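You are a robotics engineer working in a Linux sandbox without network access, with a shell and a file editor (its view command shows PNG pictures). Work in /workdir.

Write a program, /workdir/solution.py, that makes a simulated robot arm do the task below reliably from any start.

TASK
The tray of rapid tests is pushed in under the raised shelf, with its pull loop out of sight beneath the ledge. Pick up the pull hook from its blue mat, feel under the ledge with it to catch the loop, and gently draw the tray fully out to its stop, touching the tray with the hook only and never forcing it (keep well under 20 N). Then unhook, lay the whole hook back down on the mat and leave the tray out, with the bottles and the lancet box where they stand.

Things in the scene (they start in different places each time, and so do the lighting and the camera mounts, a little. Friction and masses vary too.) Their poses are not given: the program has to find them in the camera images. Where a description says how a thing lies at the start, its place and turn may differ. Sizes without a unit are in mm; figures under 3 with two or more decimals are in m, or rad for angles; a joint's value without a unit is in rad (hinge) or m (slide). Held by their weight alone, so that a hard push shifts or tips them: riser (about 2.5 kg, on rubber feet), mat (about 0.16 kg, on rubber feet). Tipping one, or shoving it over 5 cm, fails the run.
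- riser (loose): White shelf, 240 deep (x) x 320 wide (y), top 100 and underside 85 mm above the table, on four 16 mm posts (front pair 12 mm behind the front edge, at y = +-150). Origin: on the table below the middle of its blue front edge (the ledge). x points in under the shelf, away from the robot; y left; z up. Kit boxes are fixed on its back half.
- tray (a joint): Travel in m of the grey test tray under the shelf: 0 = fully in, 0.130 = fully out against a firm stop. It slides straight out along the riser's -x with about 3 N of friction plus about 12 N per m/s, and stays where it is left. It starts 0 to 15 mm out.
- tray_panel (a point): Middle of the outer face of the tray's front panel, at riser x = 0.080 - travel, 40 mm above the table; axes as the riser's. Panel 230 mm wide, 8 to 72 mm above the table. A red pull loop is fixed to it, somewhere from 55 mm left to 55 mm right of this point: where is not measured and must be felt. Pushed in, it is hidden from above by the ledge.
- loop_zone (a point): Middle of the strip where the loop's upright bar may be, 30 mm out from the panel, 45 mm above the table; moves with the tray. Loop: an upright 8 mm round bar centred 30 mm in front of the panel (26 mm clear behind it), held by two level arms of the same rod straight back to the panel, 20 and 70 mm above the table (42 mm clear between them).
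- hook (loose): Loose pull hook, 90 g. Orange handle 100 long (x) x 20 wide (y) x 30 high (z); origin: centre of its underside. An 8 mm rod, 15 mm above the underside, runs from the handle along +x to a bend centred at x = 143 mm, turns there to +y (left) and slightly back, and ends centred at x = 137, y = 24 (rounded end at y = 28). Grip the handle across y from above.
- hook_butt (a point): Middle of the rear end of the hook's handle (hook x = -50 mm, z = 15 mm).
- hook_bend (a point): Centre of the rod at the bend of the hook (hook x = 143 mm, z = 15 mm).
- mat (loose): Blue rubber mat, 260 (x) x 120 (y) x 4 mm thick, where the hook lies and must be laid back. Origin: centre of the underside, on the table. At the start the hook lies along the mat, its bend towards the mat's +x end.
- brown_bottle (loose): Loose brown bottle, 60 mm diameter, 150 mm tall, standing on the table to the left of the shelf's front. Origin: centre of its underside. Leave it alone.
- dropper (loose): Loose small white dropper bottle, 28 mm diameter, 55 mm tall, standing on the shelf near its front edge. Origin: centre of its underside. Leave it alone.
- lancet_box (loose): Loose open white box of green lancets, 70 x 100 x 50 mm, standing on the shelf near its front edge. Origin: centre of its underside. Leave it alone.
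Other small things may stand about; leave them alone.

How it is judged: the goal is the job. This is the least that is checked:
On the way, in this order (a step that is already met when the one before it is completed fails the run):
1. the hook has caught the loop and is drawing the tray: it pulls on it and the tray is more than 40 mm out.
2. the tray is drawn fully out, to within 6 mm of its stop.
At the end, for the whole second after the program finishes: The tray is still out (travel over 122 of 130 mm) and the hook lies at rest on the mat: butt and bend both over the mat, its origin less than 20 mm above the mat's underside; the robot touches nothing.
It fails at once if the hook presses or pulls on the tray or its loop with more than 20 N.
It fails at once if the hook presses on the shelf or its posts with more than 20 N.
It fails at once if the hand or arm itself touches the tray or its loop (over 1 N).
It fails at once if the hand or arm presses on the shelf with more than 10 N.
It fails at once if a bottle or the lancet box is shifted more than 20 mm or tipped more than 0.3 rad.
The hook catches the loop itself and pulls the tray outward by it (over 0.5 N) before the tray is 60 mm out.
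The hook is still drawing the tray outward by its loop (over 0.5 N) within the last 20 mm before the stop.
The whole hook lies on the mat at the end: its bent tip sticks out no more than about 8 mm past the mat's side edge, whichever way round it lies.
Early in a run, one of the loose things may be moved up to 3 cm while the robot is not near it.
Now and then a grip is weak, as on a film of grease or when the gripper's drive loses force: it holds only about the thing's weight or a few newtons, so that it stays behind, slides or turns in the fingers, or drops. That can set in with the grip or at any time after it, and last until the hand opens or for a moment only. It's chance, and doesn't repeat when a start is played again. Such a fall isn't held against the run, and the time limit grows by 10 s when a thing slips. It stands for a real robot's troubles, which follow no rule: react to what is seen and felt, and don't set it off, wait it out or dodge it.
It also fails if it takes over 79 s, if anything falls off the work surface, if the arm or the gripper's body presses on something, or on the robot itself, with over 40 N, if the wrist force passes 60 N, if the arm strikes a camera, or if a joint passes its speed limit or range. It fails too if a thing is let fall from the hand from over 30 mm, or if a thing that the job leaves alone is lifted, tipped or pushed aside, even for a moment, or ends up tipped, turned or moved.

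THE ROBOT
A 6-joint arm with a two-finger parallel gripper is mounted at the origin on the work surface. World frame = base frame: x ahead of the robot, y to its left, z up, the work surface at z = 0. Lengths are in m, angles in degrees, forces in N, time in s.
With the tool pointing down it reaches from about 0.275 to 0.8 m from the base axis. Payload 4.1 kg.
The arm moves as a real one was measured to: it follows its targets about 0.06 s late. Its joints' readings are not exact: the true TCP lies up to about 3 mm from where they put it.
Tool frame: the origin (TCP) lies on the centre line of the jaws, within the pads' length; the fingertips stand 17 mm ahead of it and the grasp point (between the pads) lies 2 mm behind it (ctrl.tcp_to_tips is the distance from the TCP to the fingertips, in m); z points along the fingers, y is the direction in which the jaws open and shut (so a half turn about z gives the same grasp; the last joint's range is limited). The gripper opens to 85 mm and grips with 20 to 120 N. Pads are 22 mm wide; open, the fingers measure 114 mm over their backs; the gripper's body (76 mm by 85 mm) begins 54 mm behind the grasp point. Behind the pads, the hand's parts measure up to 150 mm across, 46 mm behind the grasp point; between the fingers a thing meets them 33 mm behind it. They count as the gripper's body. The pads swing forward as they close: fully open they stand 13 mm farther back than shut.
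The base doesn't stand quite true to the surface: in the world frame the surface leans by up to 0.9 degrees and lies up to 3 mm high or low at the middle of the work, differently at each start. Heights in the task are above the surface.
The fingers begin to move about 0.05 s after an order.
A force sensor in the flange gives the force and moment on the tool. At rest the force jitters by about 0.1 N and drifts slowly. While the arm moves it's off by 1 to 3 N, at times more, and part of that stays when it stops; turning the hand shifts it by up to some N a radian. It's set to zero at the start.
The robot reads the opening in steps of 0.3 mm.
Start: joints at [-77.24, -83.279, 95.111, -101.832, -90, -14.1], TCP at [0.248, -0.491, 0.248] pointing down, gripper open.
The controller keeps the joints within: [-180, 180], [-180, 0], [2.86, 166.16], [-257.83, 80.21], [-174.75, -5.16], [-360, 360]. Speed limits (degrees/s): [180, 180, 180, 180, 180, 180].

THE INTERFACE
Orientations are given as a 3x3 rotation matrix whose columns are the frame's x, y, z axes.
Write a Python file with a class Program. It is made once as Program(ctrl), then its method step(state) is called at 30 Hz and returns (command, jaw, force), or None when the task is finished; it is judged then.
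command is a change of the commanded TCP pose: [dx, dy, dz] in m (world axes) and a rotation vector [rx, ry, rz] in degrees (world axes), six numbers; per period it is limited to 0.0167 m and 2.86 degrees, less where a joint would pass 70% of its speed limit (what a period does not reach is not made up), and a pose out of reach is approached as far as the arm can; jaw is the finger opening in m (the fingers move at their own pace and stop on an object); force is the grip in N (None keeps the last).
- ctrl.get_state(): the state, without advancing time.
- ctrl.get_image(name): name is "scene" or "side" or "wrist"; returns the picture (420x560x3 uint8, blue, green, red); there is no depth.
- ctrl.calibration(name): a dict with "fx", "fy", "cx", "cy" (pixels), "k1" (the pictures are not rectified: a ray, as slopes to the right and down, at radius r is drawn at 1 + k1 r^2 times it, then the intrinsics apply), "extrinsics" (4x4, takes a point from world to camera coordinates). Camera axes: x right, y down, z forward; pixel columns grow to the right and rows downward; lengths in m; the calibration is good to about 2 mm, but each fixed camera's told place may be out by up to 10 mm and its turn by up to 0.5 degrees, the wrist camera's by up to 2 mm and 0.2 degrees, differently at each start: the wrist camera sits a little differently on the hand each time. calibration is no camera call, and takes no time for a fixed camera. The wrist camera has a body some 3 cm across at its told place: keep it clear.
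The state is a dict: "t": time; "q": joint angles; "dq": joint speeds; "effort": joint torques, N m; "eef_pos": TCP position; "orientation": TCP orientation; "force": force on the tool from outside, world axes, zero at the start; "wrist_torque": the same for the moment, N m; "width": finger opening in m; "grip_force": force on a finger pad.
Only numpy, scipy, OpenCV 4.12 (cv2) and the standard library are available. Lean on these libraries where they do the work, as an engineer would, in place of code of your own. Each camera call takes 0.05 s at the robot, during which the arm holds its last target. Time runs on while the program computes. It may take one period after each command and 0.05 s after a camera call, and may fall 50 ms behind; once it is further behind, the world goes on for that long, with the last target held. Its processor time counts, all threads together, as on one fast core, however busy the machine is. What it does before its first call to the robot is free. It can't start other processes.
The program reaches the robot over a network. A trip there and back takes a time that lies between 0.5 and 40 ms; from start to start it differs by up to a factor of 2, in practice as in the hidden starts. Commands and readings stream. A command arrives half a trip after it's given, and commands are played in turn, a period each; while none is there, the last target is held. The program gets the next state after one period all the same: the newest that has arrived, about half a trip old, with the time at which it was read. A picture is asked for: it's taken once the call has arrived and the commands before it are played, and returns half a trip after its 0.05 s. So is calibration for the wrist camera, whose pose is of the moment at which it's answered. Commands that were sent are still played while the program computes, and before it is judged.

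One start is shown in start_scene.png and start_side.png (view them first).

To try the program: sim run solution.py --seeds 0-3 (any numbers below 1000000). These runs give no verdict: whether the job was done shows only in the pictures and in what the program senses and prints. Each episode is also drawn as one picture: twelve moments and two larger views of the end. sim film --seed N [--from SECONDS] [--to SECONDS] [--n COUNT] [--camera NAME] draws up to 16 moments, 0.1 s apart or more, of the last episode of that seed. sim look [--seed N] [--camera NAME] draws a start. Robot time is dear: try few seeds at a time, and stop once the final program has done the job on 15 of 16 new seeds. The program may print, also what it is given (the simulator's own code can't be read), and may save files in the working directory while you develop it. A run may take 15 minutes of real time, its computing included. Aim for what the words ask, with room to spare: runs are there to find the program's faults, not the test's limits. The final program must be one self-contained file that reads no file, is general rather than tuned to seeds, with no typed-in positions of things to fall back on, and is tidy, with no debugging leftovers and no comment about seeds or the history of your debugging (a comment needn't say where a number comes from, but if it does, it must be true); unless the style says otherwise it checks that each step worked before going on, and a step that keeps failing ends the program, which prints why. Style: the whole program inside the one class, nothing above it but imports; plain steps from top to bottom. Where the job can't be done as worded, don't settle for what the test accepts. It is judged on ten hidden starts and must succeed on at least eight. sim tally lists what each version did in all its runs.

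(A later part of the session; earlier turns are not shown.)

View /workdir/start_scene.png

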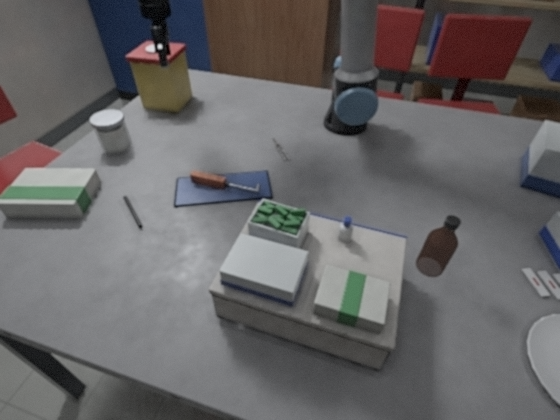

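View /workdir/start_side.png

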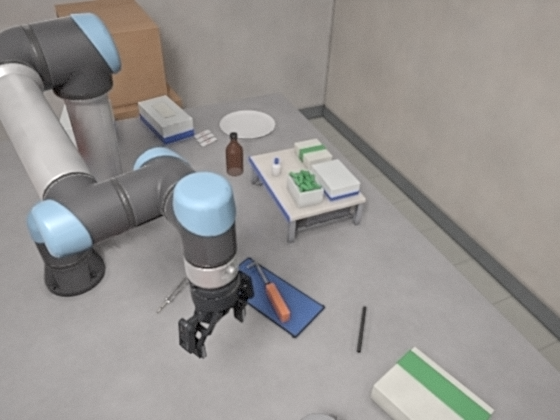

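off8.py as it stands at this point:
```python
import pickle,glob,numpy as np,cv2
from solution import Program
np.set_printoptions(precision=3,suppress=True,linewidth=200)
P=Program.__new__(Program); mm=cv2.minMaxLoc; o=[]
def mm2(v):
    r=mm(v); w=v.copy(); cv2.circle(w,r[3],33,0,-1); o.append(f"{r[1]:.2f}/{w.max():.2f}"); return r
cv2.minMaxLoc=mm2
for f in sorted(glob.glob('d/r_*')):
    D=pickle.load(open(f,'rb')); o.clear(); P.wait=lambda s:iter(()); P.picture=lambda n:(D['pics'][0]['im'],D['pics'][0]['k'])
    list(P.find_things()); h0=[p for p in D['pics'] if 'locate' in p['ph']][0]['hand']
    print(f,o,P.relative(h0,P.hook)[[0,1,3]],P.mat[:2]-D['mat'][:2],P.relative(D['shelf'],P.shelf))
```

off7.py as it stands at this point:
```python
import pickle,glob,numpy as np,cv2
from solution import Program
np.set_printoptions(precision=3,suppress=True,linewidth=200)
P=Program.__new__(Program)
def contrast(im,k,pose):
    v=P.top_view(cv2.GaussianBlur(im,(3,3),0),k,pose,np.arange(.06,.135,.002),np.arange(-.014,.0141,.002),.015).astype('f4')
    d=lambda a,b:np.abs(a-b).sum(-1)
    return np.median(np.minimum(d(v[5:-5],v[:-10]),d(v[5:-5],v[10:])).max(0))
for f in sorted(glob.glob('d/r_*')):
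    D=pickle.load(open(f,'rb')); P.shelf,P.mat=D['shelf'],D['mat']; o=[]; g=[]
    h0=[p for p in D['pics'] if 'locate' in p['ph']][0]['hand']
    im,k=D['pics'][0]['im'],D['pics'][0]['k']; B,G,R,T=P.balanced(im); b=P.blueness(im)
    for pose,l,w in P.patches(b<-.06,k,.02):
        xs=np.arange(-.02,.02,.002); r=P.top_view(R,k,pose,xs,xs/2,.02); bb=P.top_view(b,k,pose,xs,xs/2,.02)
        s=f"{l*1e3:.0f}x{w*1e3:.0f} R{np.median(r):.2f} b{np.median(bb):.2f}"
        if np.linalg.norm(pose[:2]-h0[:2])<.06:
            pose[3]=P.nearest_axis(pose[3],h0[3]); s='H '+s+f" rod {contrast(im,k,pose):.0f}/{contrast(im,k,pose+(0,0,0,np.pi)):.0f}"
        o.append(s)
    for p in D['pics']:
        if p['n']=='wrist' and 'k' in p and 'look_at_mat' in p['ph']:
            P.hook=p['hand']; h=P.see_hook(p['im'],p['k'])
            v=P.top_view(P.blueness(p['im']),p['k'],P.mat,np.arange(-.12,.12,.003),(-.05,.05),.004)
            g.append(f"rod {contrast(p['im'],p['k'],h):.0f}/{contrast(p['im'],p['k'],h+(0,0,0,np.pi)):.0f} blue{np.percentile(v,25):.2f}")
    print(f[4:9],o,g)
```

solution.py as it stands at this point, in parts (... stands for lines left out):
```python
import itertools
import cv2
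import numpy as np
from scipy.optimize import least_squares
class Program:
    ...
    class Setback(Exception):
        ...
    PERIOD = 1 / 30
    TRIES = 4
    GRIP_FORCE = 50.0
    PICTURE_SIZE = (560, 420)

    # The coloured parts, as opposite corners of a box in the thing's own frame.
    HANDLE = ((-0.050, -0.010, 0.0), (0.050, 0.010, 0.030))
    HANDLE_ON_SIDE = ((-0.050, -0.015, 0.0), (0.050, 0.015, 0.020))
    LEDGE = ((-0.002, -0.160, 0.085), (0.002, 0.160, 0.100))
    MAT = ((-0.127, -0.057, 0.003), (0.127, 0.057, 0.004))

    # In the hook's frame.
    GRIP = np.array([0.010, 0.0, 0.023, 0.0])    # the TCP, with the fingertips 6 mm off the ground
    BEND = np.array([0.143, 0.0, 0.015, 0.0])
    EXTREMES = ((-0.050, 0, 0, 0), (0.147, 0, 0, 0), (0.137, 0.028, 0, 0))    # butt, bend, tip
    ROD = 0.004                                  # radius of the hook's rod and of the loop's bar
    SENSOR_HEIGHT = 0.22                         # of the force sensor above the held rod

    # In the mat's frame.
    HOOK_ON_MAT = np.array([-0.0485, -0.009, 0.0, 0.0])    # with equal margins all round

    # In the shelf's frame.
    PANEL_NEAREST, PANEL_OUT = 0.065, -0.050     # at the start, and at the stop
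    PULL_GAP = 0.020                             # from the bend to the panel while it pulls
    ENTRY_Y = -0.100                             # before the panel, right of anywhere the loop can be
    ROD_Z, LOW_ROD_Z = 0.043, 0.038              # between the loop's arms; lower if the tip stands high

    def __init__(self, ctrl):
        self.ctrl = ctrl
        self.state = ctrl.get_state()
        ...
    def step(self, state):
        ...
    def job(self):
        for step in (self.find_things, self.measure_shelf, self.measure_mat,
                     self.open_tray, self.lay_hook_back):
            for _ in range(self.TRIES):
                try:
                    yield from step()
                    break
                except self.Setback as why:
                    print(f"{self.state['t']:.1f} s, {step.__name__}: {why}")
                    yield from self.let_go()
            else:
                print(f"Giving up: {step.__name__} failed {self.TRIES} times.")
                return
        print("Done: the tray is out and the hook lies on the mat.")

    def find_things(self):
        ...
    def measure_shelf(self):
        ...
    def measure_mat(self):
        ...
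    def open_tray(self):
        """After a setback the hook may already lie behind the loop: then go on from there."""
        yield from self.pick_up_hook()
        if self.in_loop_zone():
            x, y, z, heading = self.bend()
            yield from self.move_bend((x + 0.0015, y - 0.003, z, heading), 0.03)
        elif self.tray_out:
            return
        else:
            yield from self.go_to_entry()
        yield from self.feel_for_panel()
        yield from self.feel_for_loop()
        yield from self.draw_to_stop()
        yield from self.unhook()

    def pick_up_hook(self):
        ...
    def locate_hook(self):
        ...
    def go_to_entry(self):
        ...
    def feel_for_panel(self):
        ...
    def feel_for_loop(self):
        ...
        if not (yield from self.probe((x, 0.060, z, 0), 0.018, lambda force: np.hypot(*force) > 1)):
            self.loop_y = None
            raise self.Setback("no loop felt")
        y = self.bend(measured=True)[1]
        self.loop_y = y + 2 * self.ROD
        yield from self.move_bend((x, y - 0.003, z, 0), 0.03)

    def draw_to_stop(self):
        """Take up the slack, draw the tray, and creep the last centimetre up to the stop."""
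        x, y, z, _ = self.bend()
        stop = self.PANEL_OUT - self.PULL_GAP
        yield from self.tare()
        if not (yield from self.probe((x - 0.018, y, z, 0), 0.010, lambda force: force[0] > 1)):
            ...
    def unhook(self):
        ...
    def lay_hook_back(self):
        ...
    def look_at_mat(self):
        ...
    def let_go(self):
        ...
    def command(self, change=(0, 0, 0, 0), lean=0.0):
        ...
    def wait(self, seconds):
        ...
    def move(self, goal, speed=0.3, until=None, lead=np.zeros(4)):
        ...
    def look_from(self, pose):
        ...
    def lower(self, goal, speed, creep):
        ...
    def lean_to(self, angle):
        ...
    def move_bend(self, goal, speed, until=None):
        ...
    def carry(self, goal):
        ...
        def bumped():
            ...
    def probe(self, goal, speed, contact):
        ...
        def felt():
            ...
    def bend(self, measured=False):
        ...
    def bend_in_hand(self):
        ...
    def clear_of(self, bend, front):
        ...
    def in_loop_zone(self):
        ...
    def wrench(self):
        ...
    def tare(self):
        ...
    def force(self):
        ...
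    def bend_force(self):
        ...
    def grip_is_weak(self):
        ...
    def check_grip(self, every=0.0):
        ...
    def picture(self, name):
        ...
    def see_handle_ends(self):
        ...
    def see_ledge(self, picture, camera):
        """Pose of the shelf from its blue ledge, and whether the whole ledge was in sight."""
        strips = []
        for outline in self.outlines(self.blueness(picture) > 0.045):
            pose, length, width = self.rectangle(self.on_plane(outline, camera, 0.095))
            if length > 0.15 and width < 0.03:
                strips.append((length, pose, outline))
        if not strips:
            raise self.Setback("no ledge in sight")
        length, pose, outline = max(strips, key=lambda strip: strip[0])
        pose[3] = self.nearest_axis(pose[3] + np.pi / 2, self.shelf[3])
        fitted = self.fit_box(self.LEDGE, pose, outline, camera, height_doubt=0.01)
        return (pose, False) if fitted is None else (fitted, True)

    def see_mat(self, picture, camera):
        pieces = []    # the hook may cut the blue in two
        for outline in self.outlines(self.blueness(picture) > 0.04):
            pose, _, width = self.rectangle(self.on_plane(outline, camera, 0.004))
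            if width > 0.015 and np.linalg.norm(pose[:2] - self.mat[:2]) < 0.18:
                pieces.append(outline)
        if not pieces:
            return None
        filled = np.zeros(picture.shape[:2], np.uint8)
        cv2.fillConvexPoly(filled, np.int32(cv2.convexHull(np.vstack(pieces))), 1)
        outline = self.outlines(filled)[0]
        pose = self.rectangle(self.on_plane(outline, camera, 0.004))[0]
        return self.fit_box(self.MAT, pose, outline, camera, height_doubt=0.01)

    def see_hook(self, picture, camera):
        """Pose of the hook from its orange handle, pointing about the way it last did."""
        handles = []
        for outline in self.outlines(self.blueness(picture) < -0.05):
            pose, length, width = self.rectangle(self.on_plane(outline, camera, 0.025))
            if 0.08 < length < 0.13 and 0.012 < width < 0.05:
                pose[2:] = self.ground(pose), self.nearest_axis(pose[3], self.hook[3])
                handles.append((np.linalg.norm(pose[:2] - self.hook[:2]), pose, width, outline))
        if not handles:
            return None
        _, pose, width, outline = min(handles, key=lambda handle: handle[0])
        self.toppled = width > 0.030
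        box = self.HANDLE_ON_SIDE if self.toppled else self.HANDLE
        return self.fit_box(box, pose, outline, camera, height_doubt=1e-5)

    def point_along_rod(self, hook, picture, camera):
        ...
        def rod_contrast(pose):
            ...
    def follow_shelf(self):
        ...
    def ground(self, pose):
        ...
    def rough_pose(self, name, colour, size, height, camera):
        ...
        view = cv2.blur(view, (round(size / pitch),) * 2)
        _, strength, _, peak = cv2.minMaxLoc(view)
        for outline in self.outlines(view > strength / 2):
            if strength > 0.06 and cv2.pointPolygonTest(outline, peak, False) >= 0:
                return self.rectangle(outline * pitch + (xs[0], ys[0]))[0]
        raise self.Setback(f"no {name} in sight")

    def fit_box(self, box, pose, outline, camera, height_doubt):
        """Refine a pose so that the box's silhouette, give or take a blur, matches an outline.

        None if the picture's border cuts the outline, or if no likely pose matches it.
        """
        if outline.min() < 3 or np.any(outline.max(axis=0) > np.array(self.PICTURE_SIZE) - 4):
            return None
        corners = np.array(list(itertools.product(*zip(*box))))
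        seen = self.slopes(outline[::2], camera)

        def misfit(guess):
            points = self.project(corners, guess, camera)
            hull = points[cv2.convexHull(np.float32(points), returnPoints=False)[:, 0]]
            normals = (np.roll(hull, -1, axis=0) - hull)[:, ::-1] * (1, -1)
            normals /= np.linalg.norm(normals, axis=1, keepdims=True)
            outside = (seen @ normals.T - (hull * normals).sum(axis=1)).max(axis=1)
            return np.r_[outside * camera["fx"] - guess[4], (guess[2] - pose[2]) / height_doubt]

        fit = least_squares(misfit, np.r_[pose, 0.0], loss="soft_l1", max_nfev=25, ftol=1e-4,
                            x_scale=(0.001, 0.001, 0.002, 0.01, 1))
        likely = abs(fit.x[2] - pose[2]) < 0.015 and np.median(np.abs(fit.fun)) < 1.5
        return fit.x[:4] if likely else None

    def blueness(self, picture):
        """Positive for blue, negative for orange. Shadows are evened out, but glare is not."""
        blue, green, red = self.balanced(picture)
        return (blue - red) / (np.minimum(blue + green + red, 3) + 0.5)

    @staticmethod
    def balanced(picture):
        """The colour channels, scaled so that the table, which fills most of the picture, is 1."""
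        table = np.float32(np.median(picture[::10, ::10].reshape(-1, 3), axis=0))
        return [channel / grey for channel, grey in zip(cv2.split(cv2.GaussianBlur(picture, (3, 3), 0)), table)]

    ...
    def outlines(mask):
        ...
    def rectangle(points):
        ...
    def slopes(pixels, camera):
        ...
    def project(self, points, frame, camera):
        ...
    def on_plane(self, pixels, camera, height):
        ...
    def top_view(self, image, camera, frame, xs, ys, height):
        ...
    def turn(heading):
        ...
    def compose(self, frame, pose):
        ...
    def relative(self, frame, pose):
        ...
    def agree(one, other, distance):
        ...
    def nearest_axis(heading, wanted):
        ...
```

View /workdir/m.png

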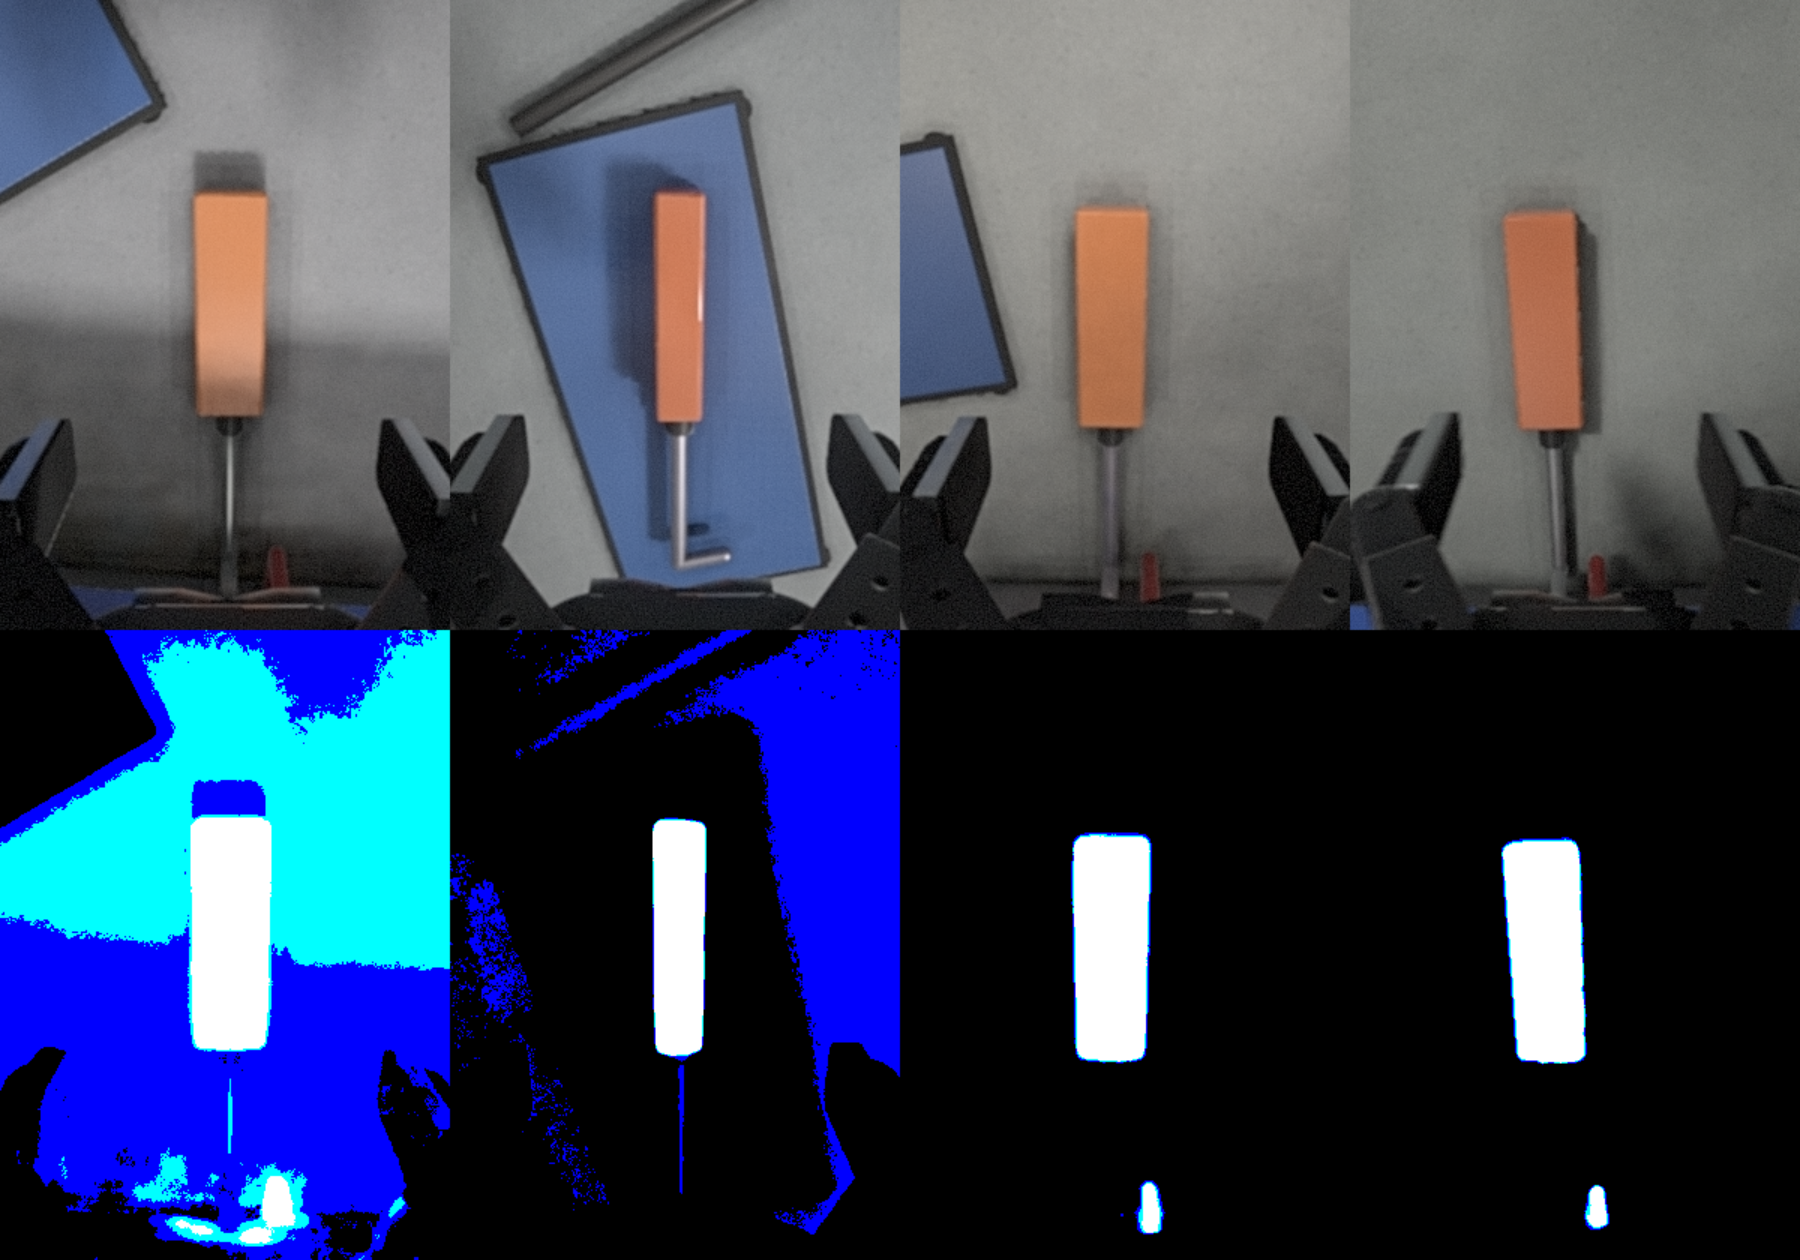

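```bash
cd /workdir; python3 - <<'E'
s=open('solution.py').read()
def rep(a,b,n=1):
    global s
    assert s.count(a)==n,(s.count(a),a); s=s.replace(a,b)
rep('''        """The colour channels, scaled so that the table, which fills most of the picture, is 1."""
        table = np.float32(np.median(picture[::10, ::10].reshape(-1, 3), axis=0))
''','''        """The colour channels, scaled so that the table (the greyer half of what is lit) is 1."""
        samples = np.float32(picture[::10, ::10].reshape(-1, 3))
        samples = samples[samples.mean(axis=1) > 0.7 * samples.mean()]
        tint = np.ptp(samples, axis=1) / samples.mean(axis=1)
        table = samples[tint <= np.median(tint)].mean(axis=0)
''')
rep("self.blueness(picture) < -0.05","self.blueness(picture) < -0.07")
open('solution.py','w').write(s)
E
cat > off9.py <<'E'
import pickle,glob,numpy as np,solution
from solution import Program
ls=solution.least_squares; res=[]
def ls2(*a,**k):
    r=ls(*a,**k); res.append(f"z{r.x[2]*1e3:.0f}/b{r.x[4]:.1f}/m{np.median(abs(r.fun)):.1f}"); return r
solution.least_squares=ls2
P=Program.__new__(Program); worst=[]
for f in sorted(glob.glob('d/r_*')):
    D=pickle.load(open(f,'rb')); P.shelf,P.mat=D['shelf'],D['mat']; res.clear()
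    for p in D['pics']:
        if p['n']=='wrist' and 'k' in p:
            P.hook=p['hand']; b=P.blueness(p['im']); worst.append(((abs(b)>.025)&(abs(b)<.06)).mean())
            if 'shelf' in p['ph']: res.append('L'); P.see_ledge(p['im'],p['k'])
            else:
                if 'mat' in p['ph']: res.append('M'); P.see_mat(p['im'],p['k'])
                h=P.see_hook(p['im'],p['k']); res.append('H!!' if h is None else 'Ht' if P.toppled else 'H')
                for ol in P.outlines(b<-.07):
                    _,l,w=P.rectangle(P.on_plane(ol,p['k'],.025))
                    if .08<l<.13 and w<.05: res[-1]+=f"{w*1e3:.0f}"
    print(f[4:9],' '.join(res[:26]))
print(np.sort(worst)[-5:])
E
python3 off9.py; python3 off8.py
```

```text
18647 L z3/b0.5/m0.3 L z1/b0.7/m0.1 M z-3/b1.2/m0.3 z0/b0.2/m0.2 H21 z0/b0.1/m0.3 H21 z-1/b0.6/m0.5 Ht3733 z-1/b0.9/m0.4 Ht35 z-1/b1.1/m0.4 Ht33 z-1/b1.2/m0.3 Ht34 z-1/b1.1/m0.4 Ht32 z-1/b1.1/m0.5 Ht32 z-1/b1.1/m0.3 Ht34 z-1/b1.1/m0.4 Ht32
23492 L z-1/b0.2/m0.3 L z-2/b0.6/m0.3 M z4/b0.4/m0.3 z3/b0.0/m0.1 H21 z3/b-0.0/m0.3 H22 z3/b0.5/m0.5 H25 M z-1/b1.4/m0.3 z3/b0.2/m0.2 H21
29016 L z-0/b-0.0/m0.3 L z-1/b-0.3/m0.3 M z-4/b0.8/m0.3 z-2/b0.2/m0.1 H21 z-2/b0.2/m0.3 H21 z-3/b1.1/m0.3 H22 M z-6/b1.0/m0.2 z-2/b0.3/m0.1 H21
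39759 L z3/b0.1/m0.2 L z1/b0.3/m0.4 M z2/b0.8/m0.2 z3/b0.5/m0.3 H23 z3/b0.5/m0.3 H22 z1/b1.1/m0.3 Ht32 M z-1/b1.2/m0.2 z3/b0.6/m0.3 Ht32
4035. L z1/b0.3/m0.3 L z0/b0.6/m0.3 M z-5/b0.8/m0.3 z-6/b0.2/m0.2 H21 z-6/b0.3/m0.3 H21 M z-10/b1.5/m0.2 z-6/b0.3/m0.2 H21
54329 L z-1/b0.1/m0.3 L z-3/b0.3/m0.1 M z3/b-0.7/m0.3 H23 M z0/b0.8/m0.3 z3/b-0.4/m0.3 H23 z3/b0.2/m0.2 H22 z-2/b1.3/m0.4 Ht32 M z-1/b0.7/m0.2 z3/b0.4/m0.3 Ht32
65348 L z-1/b0.7/m0.3 M z-5/b1.6/m0.2 z-0/b0.1/m0.3 H21 z-0/b0.1/m0.3 H21 z-2/b1.9/m0.3 H23 M z-4/b1.4/m0.2 z-0/b0.3/m0.1 H21
74537 L z2/b0.5/m0.3 L z-0/b0.8/m0.1 M z-0/b0.3/m0.2 z-3/b0.6/m0.2 H22 z-3/b0.4/m0.3 H22 z-5/b5.4/m0.6 H29 z-5/b5.9/m0.8 H30 M z-7/b1.2/m0.3 z-3/b0.5/m0.1 H22
76872 L z-1/b-0.1/m0.3 M z-1/b1.0/m0.3 z-0/b0.3/m0.3 H22 z-0/b0.5/m0.3 H22 z-3/b1.6/m0.4 H23 z-2/b1.6/m0.4 H24 z-2/b1.6/m0.4 H24 M z-2/b1.1/m0.2 z-0/b0.0/m0.3 H22
96551 L z-5/b0.8/m0.3 L z-5/b0.9/m0.1 M z-3/b0.8/m0.3 z-1/b0.2/m0.3 H22 z-1/b-0.1/m0.3 H21 z-5/b1.0/m0.3 Ht3631 z-5/b1.0/m0.3 Ht31 M z-4/b1.0/m0.3 z-1/b0.3/m0.2 Ht31
[0.11429847 0.13210459 0.14220238 0.17510204 0.22483844]
d/r_18647.pk ['0.36/0.15', '0.22/0.09'] [-0.02  -0.    -0.014] [-0.008  0.012] [ 0.037 -0.031 -0.001 -0.185]
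d/r_23492.pk ['0.27/0.11', '0.13/0.05'] [-0.016  0.019  0.049] [-0.023 -0.021] [ 0.026 -0.043  0.002 -0.069]
d/r_29016.pk ['0.42/0.15', '0.24/0.12'] [-0.009  0.015  0.021] [0.034 0.029] [ 0.042 -0.018  0.    -0.281]
d/r_39759.pk ['0.26/0.10', '0.15/0.01'] [-0.008  0.001  0.07 ] [0.02  0.017] [ 0.046 -0.02  -0.002 -0.349]
d/r_4035.pk ['0.40/0.09', '0.20/0.02'] [-0.004  0.003  0.003] [ 0.041 -0.02 ] [ 0.043 -0.041 -0.001 -0.108]
d/r_54329.pk ['0.21/0.12', '0.17/0.01'] [-0.019 -0.004  0.017] [-0.021 -0.004] [ 0.035 -0.032  0.003 -0.053]
d/r_65348.pk ['0.25/0.09', '0.13/0.08'] [-0.017  0.002  0.002] [ 0.018 -0.013] [ 0.013 -0.009  0.001  0.139]
d/r_74537.pk ['0.39/0.17', '0.19/0.09'] [-0.002 -0.012 -0.016] [0.031 0.01 ] [ 0.019 -0.025  0.     0.32 ]
d/r_76872.pk ['0.40/0.13', '0.20/0.05'] [-0.018  0.001  0.005] [-0.001  0.013] [ 0.027 -0.009  0.001  0.139]
d/r_96551.pk ['0.25/0.16', '0.16/0.07'] [-0.006 -0.002 -0.042] [ 0.011 -0.028] [ 0.016 -0.038  0.005  0.125]
```

```bash
cd /workdir; python3 - <<'E'
s=open('solution.py').read()
def rep(a,b,n=1):
    global s
    assert s.count(a)==n,(s.count(a),a); s=s.replace(a,b)
i=s.index("    def fit_box"); j=s.index("    def blueness")
s=s[:i]+'''    def fit_box(self, box, pose, outline, camera, find_height):
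        """Refine a pose so that the box's silhouette matches an outline, or None if none does.

        A nearer box and a swollen outline look much alike, so only one of the two is left free.
        """
        if outline.min() < 3 or np.any(outline.max(axis=0) > np.array(self.PICTURE_SIZE) - 4):
            return None
        corners = np.array(list(itertools.product(*zip(*box))))
        seen = self.slopes(outline[::2], camera)
        start = np.r_[pose, 0.7]    # the pose, and the pixels by which blur swells an outline
        stiffness = np.array([0, 0, 0, 0, 100] if find_height else [0, 0, 1e5, 0, 0])

        def misfit(guess):
            points = self.project(corners, guess, camera)
            hull = points[cv2.convexHull(np.float32(points), returnPoints=False)[:, 0]]
            normals = (np.roll(hull, -1, axis=0) - hull)[:, ::-1] * (1, -1)
            normals /= np.linalg.norm(normals, axis=1, keepdims=True)
            outside = (seen @ normals.T - (hull * normals).sum(axis=1)).max(axis=1)
            return np.r_[outside * camera["fx"] - guess[4], (guess - start) @ stiffness]

        fit = least_squares(misfit, start, loss="soft_l1", max_nfev=25, ftol=1e-4,
                            x_scale=(0.001, 0.001, 0.002, 0.01, 1))
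        likely = abs(fit.x[2] - pose[2]) < 0.015 and np.median(np.abs(fit.fun)) < 1.5
        return fit.x[:4] if likely else None

'''+s[j:]
rep("height_doubt=0.01","find_height=True",2)
rep("height_doubt=1e-5","find_height=False")
rep("width > 0.030","width > 0.028")
open('solution.py','w').write(s)
E
python3 off9.py | sed 's/ z[-0-9]*\/b[-0-9.]*\/m[0-9.]* H/ H/g'
```

```text
18647 L z2/b0.7/m0.3 L z1/b0.7/m0.1 M z-1/b0.7/m0.3 H21 H21 Ht3733 Ht35 Ht33 Ht34 Ht32 Ht32 Ht34 Ht32
23492 L z-4/b0.7/m0.4 L z-3/b0.7/m0.2 M z3/b0.7/m0.3 H21 H22 H25 M z2/b0.7/m0.3 H21
29016 L z-4/b0.4/m0.4 L z-4/b0.2/m0.4 M z-4/b0.7/m0.3 H21 H21 H22 M z-5/b0.7/m0.2 H21
39759 L z0/b0.5/m0.4 L z-1/b0.7/m0.6 M z2/b0.7/m0.3 H23 H22 Ht32 M z1/b0.7/m0.2 Ht32
4035. L z-1/b0.7/m0.4 L z-0/b0.7/m0.4 M z-4/b0.7/m0.3 H21 H21 M z-6/b0.7/m0.2 H21
54329 L z-4/b0.5/m0.4 L z-6/b0.7/m0.4 M H23 M z1/b0.7/m0.2 H23 H22 Ht32 M z-1/b0.7/m0.2 Ht32
65348 L z-1/b0.7/m0.3 M z-1/b0.7/m0.3 H21 H21 H23 M z-1/b0.7/m0.2 H21
74537 L z1/b0.7/m0.3 L z1/b0.7/m0.1 M z-3/b0.7/m0.2 H22 H22 Ht29 Ht30 M z-5/b0.7/m0.3 H22
76872 L z-5/b0.4/m0.4 M z0/b0.7/m0.3 H22 H22 H23 H24 H24 M z-0/b0.7/m0.2 H22
96551 L z-5/b0.7/m0.3 L z-4/b0.7/m0.1 M z-2/b0.7/m0.3 H22 H21 Ht3631 Ht31 M z-2/b0.7/m0.3 Ht31
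[0.11429847 0.13210459 0.14220238 0.17510204 0.22483844]
```

```bash
cd /workdir; python3 - <<'E'
s=open('solution.py').read()
s=s.replace("((-0.002, -0.160, 0.085), (0.002, 0.160, 0.100))","((-0.0015, -0.160, 0.085), (0.0015, 0.160, 0.100))")
s=s.replace('''        print("Done: the tray is out and the hook lies on the mat.")''','''        print(f"Done: the tray's stop was felt {1000 * (self.PANEL_IN - self.panel_x):.0f} mm out, "
              "and the hook is seen lying on the mat.")''')
s=s.replace("    PANEL_NEAREST, PANEL_OUT = 0.065, -0.050     # at the start, and at the stop\n","    PANEL_IN, PANEL_OUT = 0.080, -0.050\n    PANEL_NEAREST = PANEL_IN - 0.015             # at the start\n")
open('solution.py','w').write(s)
E
python3 off9.py | grep -o '^[0-9.]* \(L z[^ ]* \)*'; cat solution.py devtail.py > dev.py; cat >> dev.py <<'E'
INJECT={'18647':[('draw_to_stop',1.9,.03,.15)]}
E
sim run dev.py --seeds 7,12,13,14 | grep -v drawn; sed -n 1,360p solution.py
```

```text
18647 L z4/b0.7/m0.3 L z3/b0.7/m0.4 
23492 L z-2/b0.7/m0.3 L z-1/b0.7/m0.3 
29016 L z-3/b0.7/m0.3 L z-5/b0.6/m0.4 
39759 L z1/b0.7/m0.3 L z1/b0.7/m0.4 
4035. L z2/b0.7/m0.3 L z2/b0.7/m0.2 
54329 L z-3/b0.7/m0.3 L z-3/b0.7/m0.1 
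65348 L z1/b0.8/m0.4 
74537 L z3/b0.7/m0.3 L z3/b0.8/m0.4 
76872 L z-5/b0.7/m0.3 
96551 L z55/b0.7/m0.3 L z53/b0.7/m0.1 
seed 7: stopped at 79.00 s: out of time (79.0 s)
  peaks (forces smoothed over 0.04 s; joint_speed as a share of its limit): {'wrist_N': 15.18, 'joint_speed': 0.53}
  printed:
       grip rows [149 384]
       inject 30.0 draw_to_stop 0.03
       ends moved [ -1 -26] open_tray/draw_to_stop/probe
    30.3 s, open_tray: the hook has slipped in the fingers
       grip rows [144 406]
       ends moved [  0 -12] open_tray/draw_to_stop/probe
    43.5 s, open_tray: the hook has slipped in the fingers
       grip rows [146 406]
       ends moved [  0 -11] lay_hook_back/carry
    66.4 s, lay_hook_back: the hook has slipped in the fingers
       grip rows [150 384]
seed 12: ran (43.1 s, 0.11 s of it while the program computed)
  peaks (forces smoothed over 0.04 s; joint_speed as a share of its limit): {'wrist_N': 10.24, 'joint_speed': 0.51}
  printed:
       grip rows [143 385]
    Done: the tray's stop was felt 129 mm out, and the hook is seen lying on the mat.
    hings@0 shelf@0 t_mat@4 _hook@5 entry@10 panel@12 _loop@19 _stop@23 nhook@32 carry@35 et_go@37 t_mat@40 @42
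    tag 7870 shelf [ 0.6074 -0.004   0.0031  0.1558] mat [ 0.5257 -0.2918  0.0025  2.3752] hook on mat [ 0.0488  0.0106  0.004  -3.1471]
    panel touch x 0.0768 stop -0.0487 loop -0.0270 | N: panel 3.5 bar 2.5 drag 3.5 peak 7.7 side 1.4 ends [ 0 -1] [6 1]
seed 13: ran (52.03 s, 0.07 s of it while the program computed)
  peaks (forces smoothed over 0.04 s; joint_speed as a share of its limit): {'wrist_N': 7.55, 'joint_speed': 0.55}
  printed:
       grip rows [143 385]
    Done: the tray's stop was felt 130 mm out, and the hook is seen lying on the mat.
    hings@0 shelf@0 t_mat@4 _hook@6 entry@12 panel@14 _loop@22 _stop@31 nhook@40 carry@43 et_go@46 t_mat@49 @50
    tag 61810 shelf [ 0.6043  0.1322 -0.0008  0.3965] mat [ 0.4486 -0.2973 -0.0018  2.4369] hook on mat [ 0.0497  0.01    0.004  -3.1398]
    panel touch x 0.0803 stop -0.0498 loop 0.0513 | N: panel 3.5 bar 3.8 drag 3.8 peak 8.0 side 1.8 ends [-2  0] [6 2]
seed 14: ran (46.77 s, 0.07 s of it while the program computed)
  peaks (forces smoothed over 0.04 s; joint_speed as a share of its limit): {'wrist_N': 8.15, 'joint_speed': 0.53}
  printed:
       grip rows [143 386]
    Done: the tray's stop was felt 130 mm out, and the hook is seen lying on the mat.
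    hings@0 shelf@0 t_mat@4 _hook@6 entry@11 panel@14 _loop@20 _stop@27 nhook@36 carry@39 et_go@41 t_mat@44 @45
    tag 94182 shelf [ 0.6123  0.0811 -0.0019  0.4018] mat [ 0.5862 -0.1753 -0.0012  2.2287] hook on mat [ 0.0522  0.0092  0.004  -3.1335]
    panel touch x 0.0715 stop -0.0498 loop 0.0074 | N: panel 3.3 bar 3.8 drag 3.6 peak 7.6 side 1.4 ends [-2  0] [8 1]
4 run
import itertools

import cv2
import numpy as np
from scipy.optimize import least_squares


class Program:
    """Draws the tray out from under the shelf with the pull hook, then lays the hook back.

    A pose is (x, y, z, heading) in m and rad. The hand points down, and its heading is the way
    the held hook points, so the wrist camera stays on the side away from the shelf. The hand
    leans only to use a hook that has dropped onto its side. The steps are generators: each
    yield is the command for one control period.
    """

    class Setback(Exception):
        """A step did not work."""

    PERIOD = 1 / 30
    TRIES = 4
    GRIP_FORCE = 50.0
    PICTURE_SIZE = (560, 420)

    # The coloured parts, as opposite corners of a box in the thing's own frame.
    HANDLE = ((-0.050, -0.010, 0.0), (0.050, 0.010, 0.030))
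    HANDLE_ON_SIDE = ((-0.050, -0.015, 0.0), (0.050, 0.015, 0.020))
    LEDGE = ((-0.0015, -0.160, 0.085), (0.0015, 0.160, 0.100))
    MAT = ((-0.127, -0.057, 0.003), (0.127, 0.057, 0.004))

    # In the hook's frame.
    GRIP = np.array([0.010, 0.0, 0.023, 0.0])    # the TCP, with the fingertips 6 mm off the ground
    BEND = np.array([0.143, 0.0, 0.015, 0.0])
    EXTREMES = ((-0.050, 0, 0, 0), (0.147, 0, 0, 0), (0.137, 0.028, 0, 0))    # butt, bend, tip
    ROD = 0.004                                  # radius of the hook's rod and of the loop's bar
    SENSOR_HEIGHT = 0.22                         # of the force sensor above the held rod

    # In the mat's frame.
    HOOK_ON_MAT = np.array([-0.0485, -0.009, 0.0, 0.0])    # with equal margins all round

    # In the shelf's frame.
    PANEL_IN, PANEL_OUT = 0.080, -0.050
    PANEL_NEAREST = PANEL_IN - 0.015             # at the start
    PULL_GAP = 0.020                             # from the bend to the panel while it pulls
    ENTRY_Y = -0.100                             # before the panel, right of anywhere the loop can be
    ROD_Z, LOW_ROD_Z = 0.043, 0.038              # between the loop's arms; lower if the tip stands high

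    def __init__(self, ctrl):
        self.ctrl = ctrl
        self.state = ctrl.get_state()
        tool_x = self.state["orientation"][:, 0]
        self.hand = np.r_[self.state["eef_pos"], np.arctan2(-tool_x[1], -tool_x[0])]    # as commanded
        self.lean = 0.0                             # of the hand, to its left
        self.jaw = 0.085
        self.shelf = self.mat = self.hook = None    # poses in the world
        self.shelf_picture = None                   # scene picture from when the shelf was measured
        self.panel_x = self.loop_y = None           # in the shelf's frame, once felt
        self.tray_out = False
        self.toppled = False                        # whether the hook is not upright
        self.rod_z = self.ROD_Z
        self.held = None                            # picture rows of the handle's ends, while held
        self.last_grip_check = 0.0
        self.zero = np.zeros(6)
        self.commands = self.job()

    def step(self, state):
        self.state = state
        return next(self.commands, None)

    # ---------------------------------------------------------------------------- the job

    def job(self):
        for step in (self.find_things, self.measure_shelf, self.measure_mat,
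                     self.open_tray, self.lay_hook_back):
            for _ in range(self.TRIES):
                try:
                    yield from step()
                    break
                except self.Setback as why:
                    print(f"{self.state['t']:.1f} s, {step.__name__}: {why}")
                    yield from self.let_go()
            else:
                print(f"Giving up: {step.__name__} failed {self.TRIES} times.")
                return
        print(f"Done: the tray's stop was felt {1000 * (self.PANEL_IN - self.panel_x):.0f} mm out, "
              "and the hook is seen lying on the mat.")

    def find_things(self):
        """Find the hook, the mat under it and (by the lancets on it) the shelf roughly."""
        yield from self.wait(self.PERIOD)
        picture, camera = self.picture("scene")
        blue, green, red = self.balanced(picture)
        handle = self.rough_pose("hook", red - green, 0.03, 0.02, camera)
        self.hook = self.point_along_rod(handle, picture, camera)
        self.mat = self.compose(self.hook, -self.HOOK_ON_MAT)
        x, y, _, _ = self.rough_pose("shelf", green - np.maximum(blue, red), 0.07, 0.15, camera)
        self.shelf = self.compose(np.array([x, y, 0, np.arctan2(y, x)]), (-0.05, 0.05, 0, 0))

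    def measure_shelf(self):
        """Look down on the ledge until the hand stands square over its middle."""
        for _ in range(4):
            yield from self.look_from(self.compose(self.shelf, (-0.02, 0, 0.33, 0)))
            before = self.shelf
            self.shelf, whole = self.see_ledge(*self.picture("wrist"))
            if whole and self.agree(before, self.shelf, 0.04):
                self.shelf_picture = self.picture("scene")
                return
        raise self.Setback("cannot see the whole ledge")

    def measure_mat(self):
        picture, camera = yield from self.look_at_mat()
        self.hook = self.point_along_rod(self.hook, picture, camera)

    def open_tray(self):
        """After a setback the hook may already lie behind the loop: then go on from there."""
        yield from self.pick_up_hook()
        if self.in_loop_zone():
            x, y, z, heading = self.bend()
            yield from self.move_bend((x + 0.0015, y - 0.003, z, heading), 0.03)
        elif self.tray_out:
            return
        else:
            yield from self.go_to_entry()
        yield from self.feel_for_panel()
        yield from self.feel_for_loop()
        yield from self.draw_to_stop()
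        yield from self.unhook()

    def pick_up_hook(self):
        yield from self.locate_hook()
        # Closing off centre rights a hook that leans on its tip; one on its side just slides over.
        grasp = self.compose(self.hook, self.GRIP - (0, 0.011 if self.toppled else 0, 0, 0))
        self.jaw = 0.072 if self.toppled else 0.050
        yield from self.move(grasp + (0, 0, 0.025, 0))
        yield from self.tare()
        if (yield from self.lower(grasp, 0.025, creep=0.006)):
            raise self.Setback("the fingers came down on something")
        self.jaw = 0.0
        yield from self.wait(0.8)
        if not 0.016 < self.state["width"] < 0.032:
            raise self.Setback("the handle is not between the pads")
        self.toppled = self.state["width"] > 0.025
        self.held = self.see_handle_ends()
        # In the loop the tip may have rested on the lower arm, and so stand higher than the handle.
        self.rod_z = self.LOW_ROD_Z if self.toppled or self.in_loop_zone() else self.ROD_Z
        x, y, _, heading = self.bend()
        yield from self.move_bend((x, y, self.rod_z, heading), 0.05)
        yield from self.wait(0.1)
        self.check_grip()

    def locate_hook(self):
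        """Look down on the hook until the hand stands right over its handle."""
        height = 0.09
        for _ in range(5):
            yield from self.look_from(self.compose(self.hook, self.GRIP + (0, 0, height, 0)))
            seen = self.see_hook(*self.picture("wrist"))
            if seen is None:
                height = 0.25
                continue
            settled = height < 0.1 and self.agree(self.hook, seen, 0.015)
            self.hook, height = seen, 0.09
            if settled:
                return
        raise self.Setback("cannot find the hook")

    def go_to_entry(self):
        """Bring the bend before the panel, to the right of the loop."""
        front = 0.0 if self.panel_x is None else min(0.0, self.panel_x - 0.034)
        y = self.ENTRY_Y if self.loop_y is None else max(self.ENTRY_Y, self.loop_y - 0.045)
        entry = (front - 0.025, y, self.rod_z, 0)
        self.follow_shelf()
        yield from self.carry(self.clear_of(self.bend(), front))
        yield from self.carry(entry)
        if self.toppled:
            yield from self.lean_to(np.pi / 4)    # the tip, which stood up, now reaches left too
        self.follow_shelf()
        yield from self.carry(entry)

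    def feel_for_panel(self):
        """Reach in until the bend touches the panel, then stand 6 mm off it."""
        x, y, z, _ = self.bend()
        x = max(x, (self.PANEL_NEAREST if self.panel_x is None else self.panel_x) - self.ROD - 0.010)
        yield from self.tare()
        if (yield from self.probe((x, y, z, 0), 0.03, lambda force: np.hypot(*force) > 2)):
            raise self.Setback("the hook met something on its way in")
        yield from self.tare()
        if not (yield from self.probe((x + 0.035, y, z, 0), 0.008, lambda force: force[0] < -1)):
            raise self.Setback("no panel felt")
        x = self.bend(measured=True)[0]
        self.panel_x = x + self.ROD
        yield from self.move_bend((x - 0.006, y, z, 0), 0.03)

    def feel_for_loop(self):
        """Sweep left along the panel until the rod meets the bar; the tip is then behind it."""
        x, _, z, _ = self.bend()
        yield from self.tare()
        if not (yield from self.probe((x, 0.060, z, 0), 0.018, lambda force: np.hypot(*force) > 1)):
            self.loop_y = None
            raise self.Setback("no loop felt")
        y = self.bend(measured=True)[1]
        self.loop_y = y + 2 * self.ROD
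        yield from self.move_bend((x, y - 0.003, z, 0), 0.03)

    def draw_to_stop(self):
        """Take up the slack, draw the tray, and creep the last centimetre up to the stop."""
        x, y, z, _ = self.bend()
        stop = self.PANEL_OUT - self.PULL_GAP
        yield from self.tare()
        if not (yield from self.probe((x - 0.018, y, z, 0), 0.010, lambda force: force[0] > 1)):
            self.loop_y = None
            raise self.Setback("the hook has not caught the loop")
        try:
            near = min(stop + 0.010, self.bend()[0])
            if (yield from self.probe((near, y, z, 0), 0.025, lambda force: np.hypot(*force) > 8)):
                raise self.Setback("the tray sticks short of its stop")
            if not (yield from self.probe((stop - 0.010, y, z, 0), 0.005, lambda force: force[0] > 6.5)):
                raise self.Setback("no stop felt")
        finally:
            self.panel_x = self.bend()[0] + self.PULL_GAP
        self.tray_out = True

    def unhook(self):
        """Go halfway back to the panel, slide the tip out to the right, and draw away."""
        x, y, z, _ = self.bend()
        yield from self.move_bend((x + 0.010, y, z, 0), 0.03)
        yield from self.tare()
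        self.check_grip()
        for goal in ((x + 0.010, y - 0.034, z, 0), (x - 0.010, y - 0.045, z, 0)):
            if (yield from self.probe(goal, 0.03, lambda force: np.hypot(*force) > 1.5)):
                raise self.Setback("the hook is still caught")
        yield from self.lean_to(0.0)

    def lay_hook_back(self):
        """Lay the hook down in the middle of the mat, and look whether all of it is on it."""
        if self.held is None:
            yield from self.pick_up_hook()
        mat = np.r_[self.mat[:3], self.nearest_axis(self.mat[3], self.shelf[3])]
        hook = self.compose(mat, self.HOOK_ON_MAT)
        above = self.relative(self.shelf, self.compose(hook, self.BEND))
        above[2] = self.rod_z
        front = self.PANEL_OUT - 0.015
        for goal in (self.clear_of(self.bend(), front), self.clear_of(above, front), above):
            yield from self.carry(goal)
        yield from self.let_go()
        yield from self.look_at_mat()
        on_mat = self.relative(self.mat, self.hook)
        if any(np.any(np.abs(self.compose(on_mat, point)[:2]) > (0.125, 0.055)) for point in self.EXTREMES):
            raise self.Setback("the hook is not wholly on the mat")

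    def look_at_mat(self):
        """Measure the mat and the hook on it, from higher up if either is not wholly in sight."""
        mat = np.r_[self.mat[:3], self.hook[3]]
        for height in (0.26, 0.33, 0.40):
            yield from self.look_from(self.compose(mat, (-0.03, 0, height, 0)))
            picture, camera = self.picture("wrist")
            seen = self.see_mat(picture, camera)
            if seen is not None:
                self.mat = seen
                seen = self.see_hook(picture, camera)
            if seen is not None:
                self.hook = seen
                return picture, camera
        raise self.Setback("cannot see the whole mat and the hook")

    def let_go(self):
        """Set the hook down where it is, if it is still in the hand, and raise the open hand."""
        if self.held is not None:
            self.held = None
            yield from self.lean_to(0.0)
            self.hook = self.compose(self.hand, -self.GRIP)
            self.hook[2] = self.ground(self.hook)
            yield from self.tare()
            if self.state["width"] > 0.012:
                yield from self.lower(self.compose(self.hook, self.GRIP - (0, 0, 0.004, 0)), 0.015, creep=0.008)
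        self.jaw = max(0.050, self.jaw)
        yield from self.wait(0.4)
        yield from self.move(np.r_[self.hand[:2], max(self.hand[2], 0.11), self.hand[3]])
        self.jaw = 0.085

    # ---------------------------------------------------------------------------- moving

    def command(self, change=(0, 0, 0, 0), lean=0.0):
        self.hand, self.lean = self.hand + change, self.lean + lean
        rotation = self.turn(self.hand[3]) @ (-lean, 0, change[3])
        yield np.r_[change[:3], np.degrees(rotation)], self.jaw, self.GRIP_FORCE
        if self.held is not None and self.state["width"] < 0.012:
            raise self.Setback("the hook has dropped")

    def wait(self, seconds):
        for _ in range(round(seconds / self.PERIOD)):
            yield from self.command()

    def move(self, goal, speed=0.3, until=None, lead=np.zeros(4)):
        """Move the hand's point `lead` straight to `goal`. True if `until` stopped it early."""
        start = self.compose(self.hand, lead)
        way = goal - start
        length = max(np.linalg.norm(way[:3]), abs(way[3]) * 0.22)    # a radian counts as 0.22 m
        acceleration = 0.6 if speed > 0.1 else 0.2
        done = pace = 0.0
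        while done < length:
            pace = min(speed, pace + acceleration * self.PERIOD, np.sqrt(2 * acceleration * (length - done)))
            done = min(length, done + pace * self.PERIOD)
            yield from self.command(self.compose(start + way * done / length, -lead) - self.hand)
            if until and until():
                return True
        return False

    def look_from(self, pose):
        yield from self.move(pose)
        yield from self.wait(0.15)

    def lower(self, goal, speed, creep):
        """Lower the hand to `goal`, creeping the last `creep` m. True if it touched down before."""
        for height, pace in ((creep, speed), (0.0, 0.008)):
            if (yield from self.move(goal + (0, 0, height, 0), pace, lambda: self.force()[2] > 5)):
                return True
        return False

    def lean_to(self, angle):
        if abs(angle - self.lean) > 1e-6:
            for part in np.diff(np.cos(np.linspace(np.pi, 0, 40))) / 2 * (angle - self.lean):
                yield from self.command(lean=part)

    def move_bend(self, goal, speed, until=None):
        """Move the held hook's bend straight to a pose in the shelf's frame."""
        return (yield from self.move(self.compose(self.shelf, goal), speed, until, self.bend_in_hand()))

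    def carry(self, goal):
        """Move the hook through the open, looking at the grip whenever something feels odd."""
        def bumped():
            jolt = np.hypot(*self.bend_force())
            self.zero += 0.2 * (self.wrench() - self.zero)    # turning the hand shifts the zero
            if jolt > 1 or self.grip_is_weak():
                self.check_grip(every=0.2)
            return jolt > 5

        self.zero = self.wrench()
        if (yield from self.move_bend(goal, 0.2, bumped)):
            raise self.Setback("the hook bumped into something")
        self.check_grip()

    def probe(self, goal, speed, contact):
        """Move the bend slowly, watching the grip. True if `contact` at the bend stopped it."""
        def felt():
            if contact(self.bend_force()) or np.linalg.norm(self.force()) > 12:
                return True
            self.check_grip(every=0.2 if self.grip_is_weak() else 0.6)
            return False

        return (yield from self.move_bend(goal, speed, felt))

    def bend(self, measured=False):
        """Pose of the held hook's bend in the shelf's frame."""
        hand = np.r_[self.state["eef_pos"], self.hand[3]] if measured else self.hand
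        return self.relative(self.shelf, self.compose(hand, self.bend_in_hand()))

    def bend_in_hand(self):
        below = self.GRIP[2] - (0.010 if self.toppled else self.BEND[2])
        return np.r_[self.BEND[0] - self.GRIP[0], -below * np.sin(self.lean), -below * np.cos(self.lean), 0]
```

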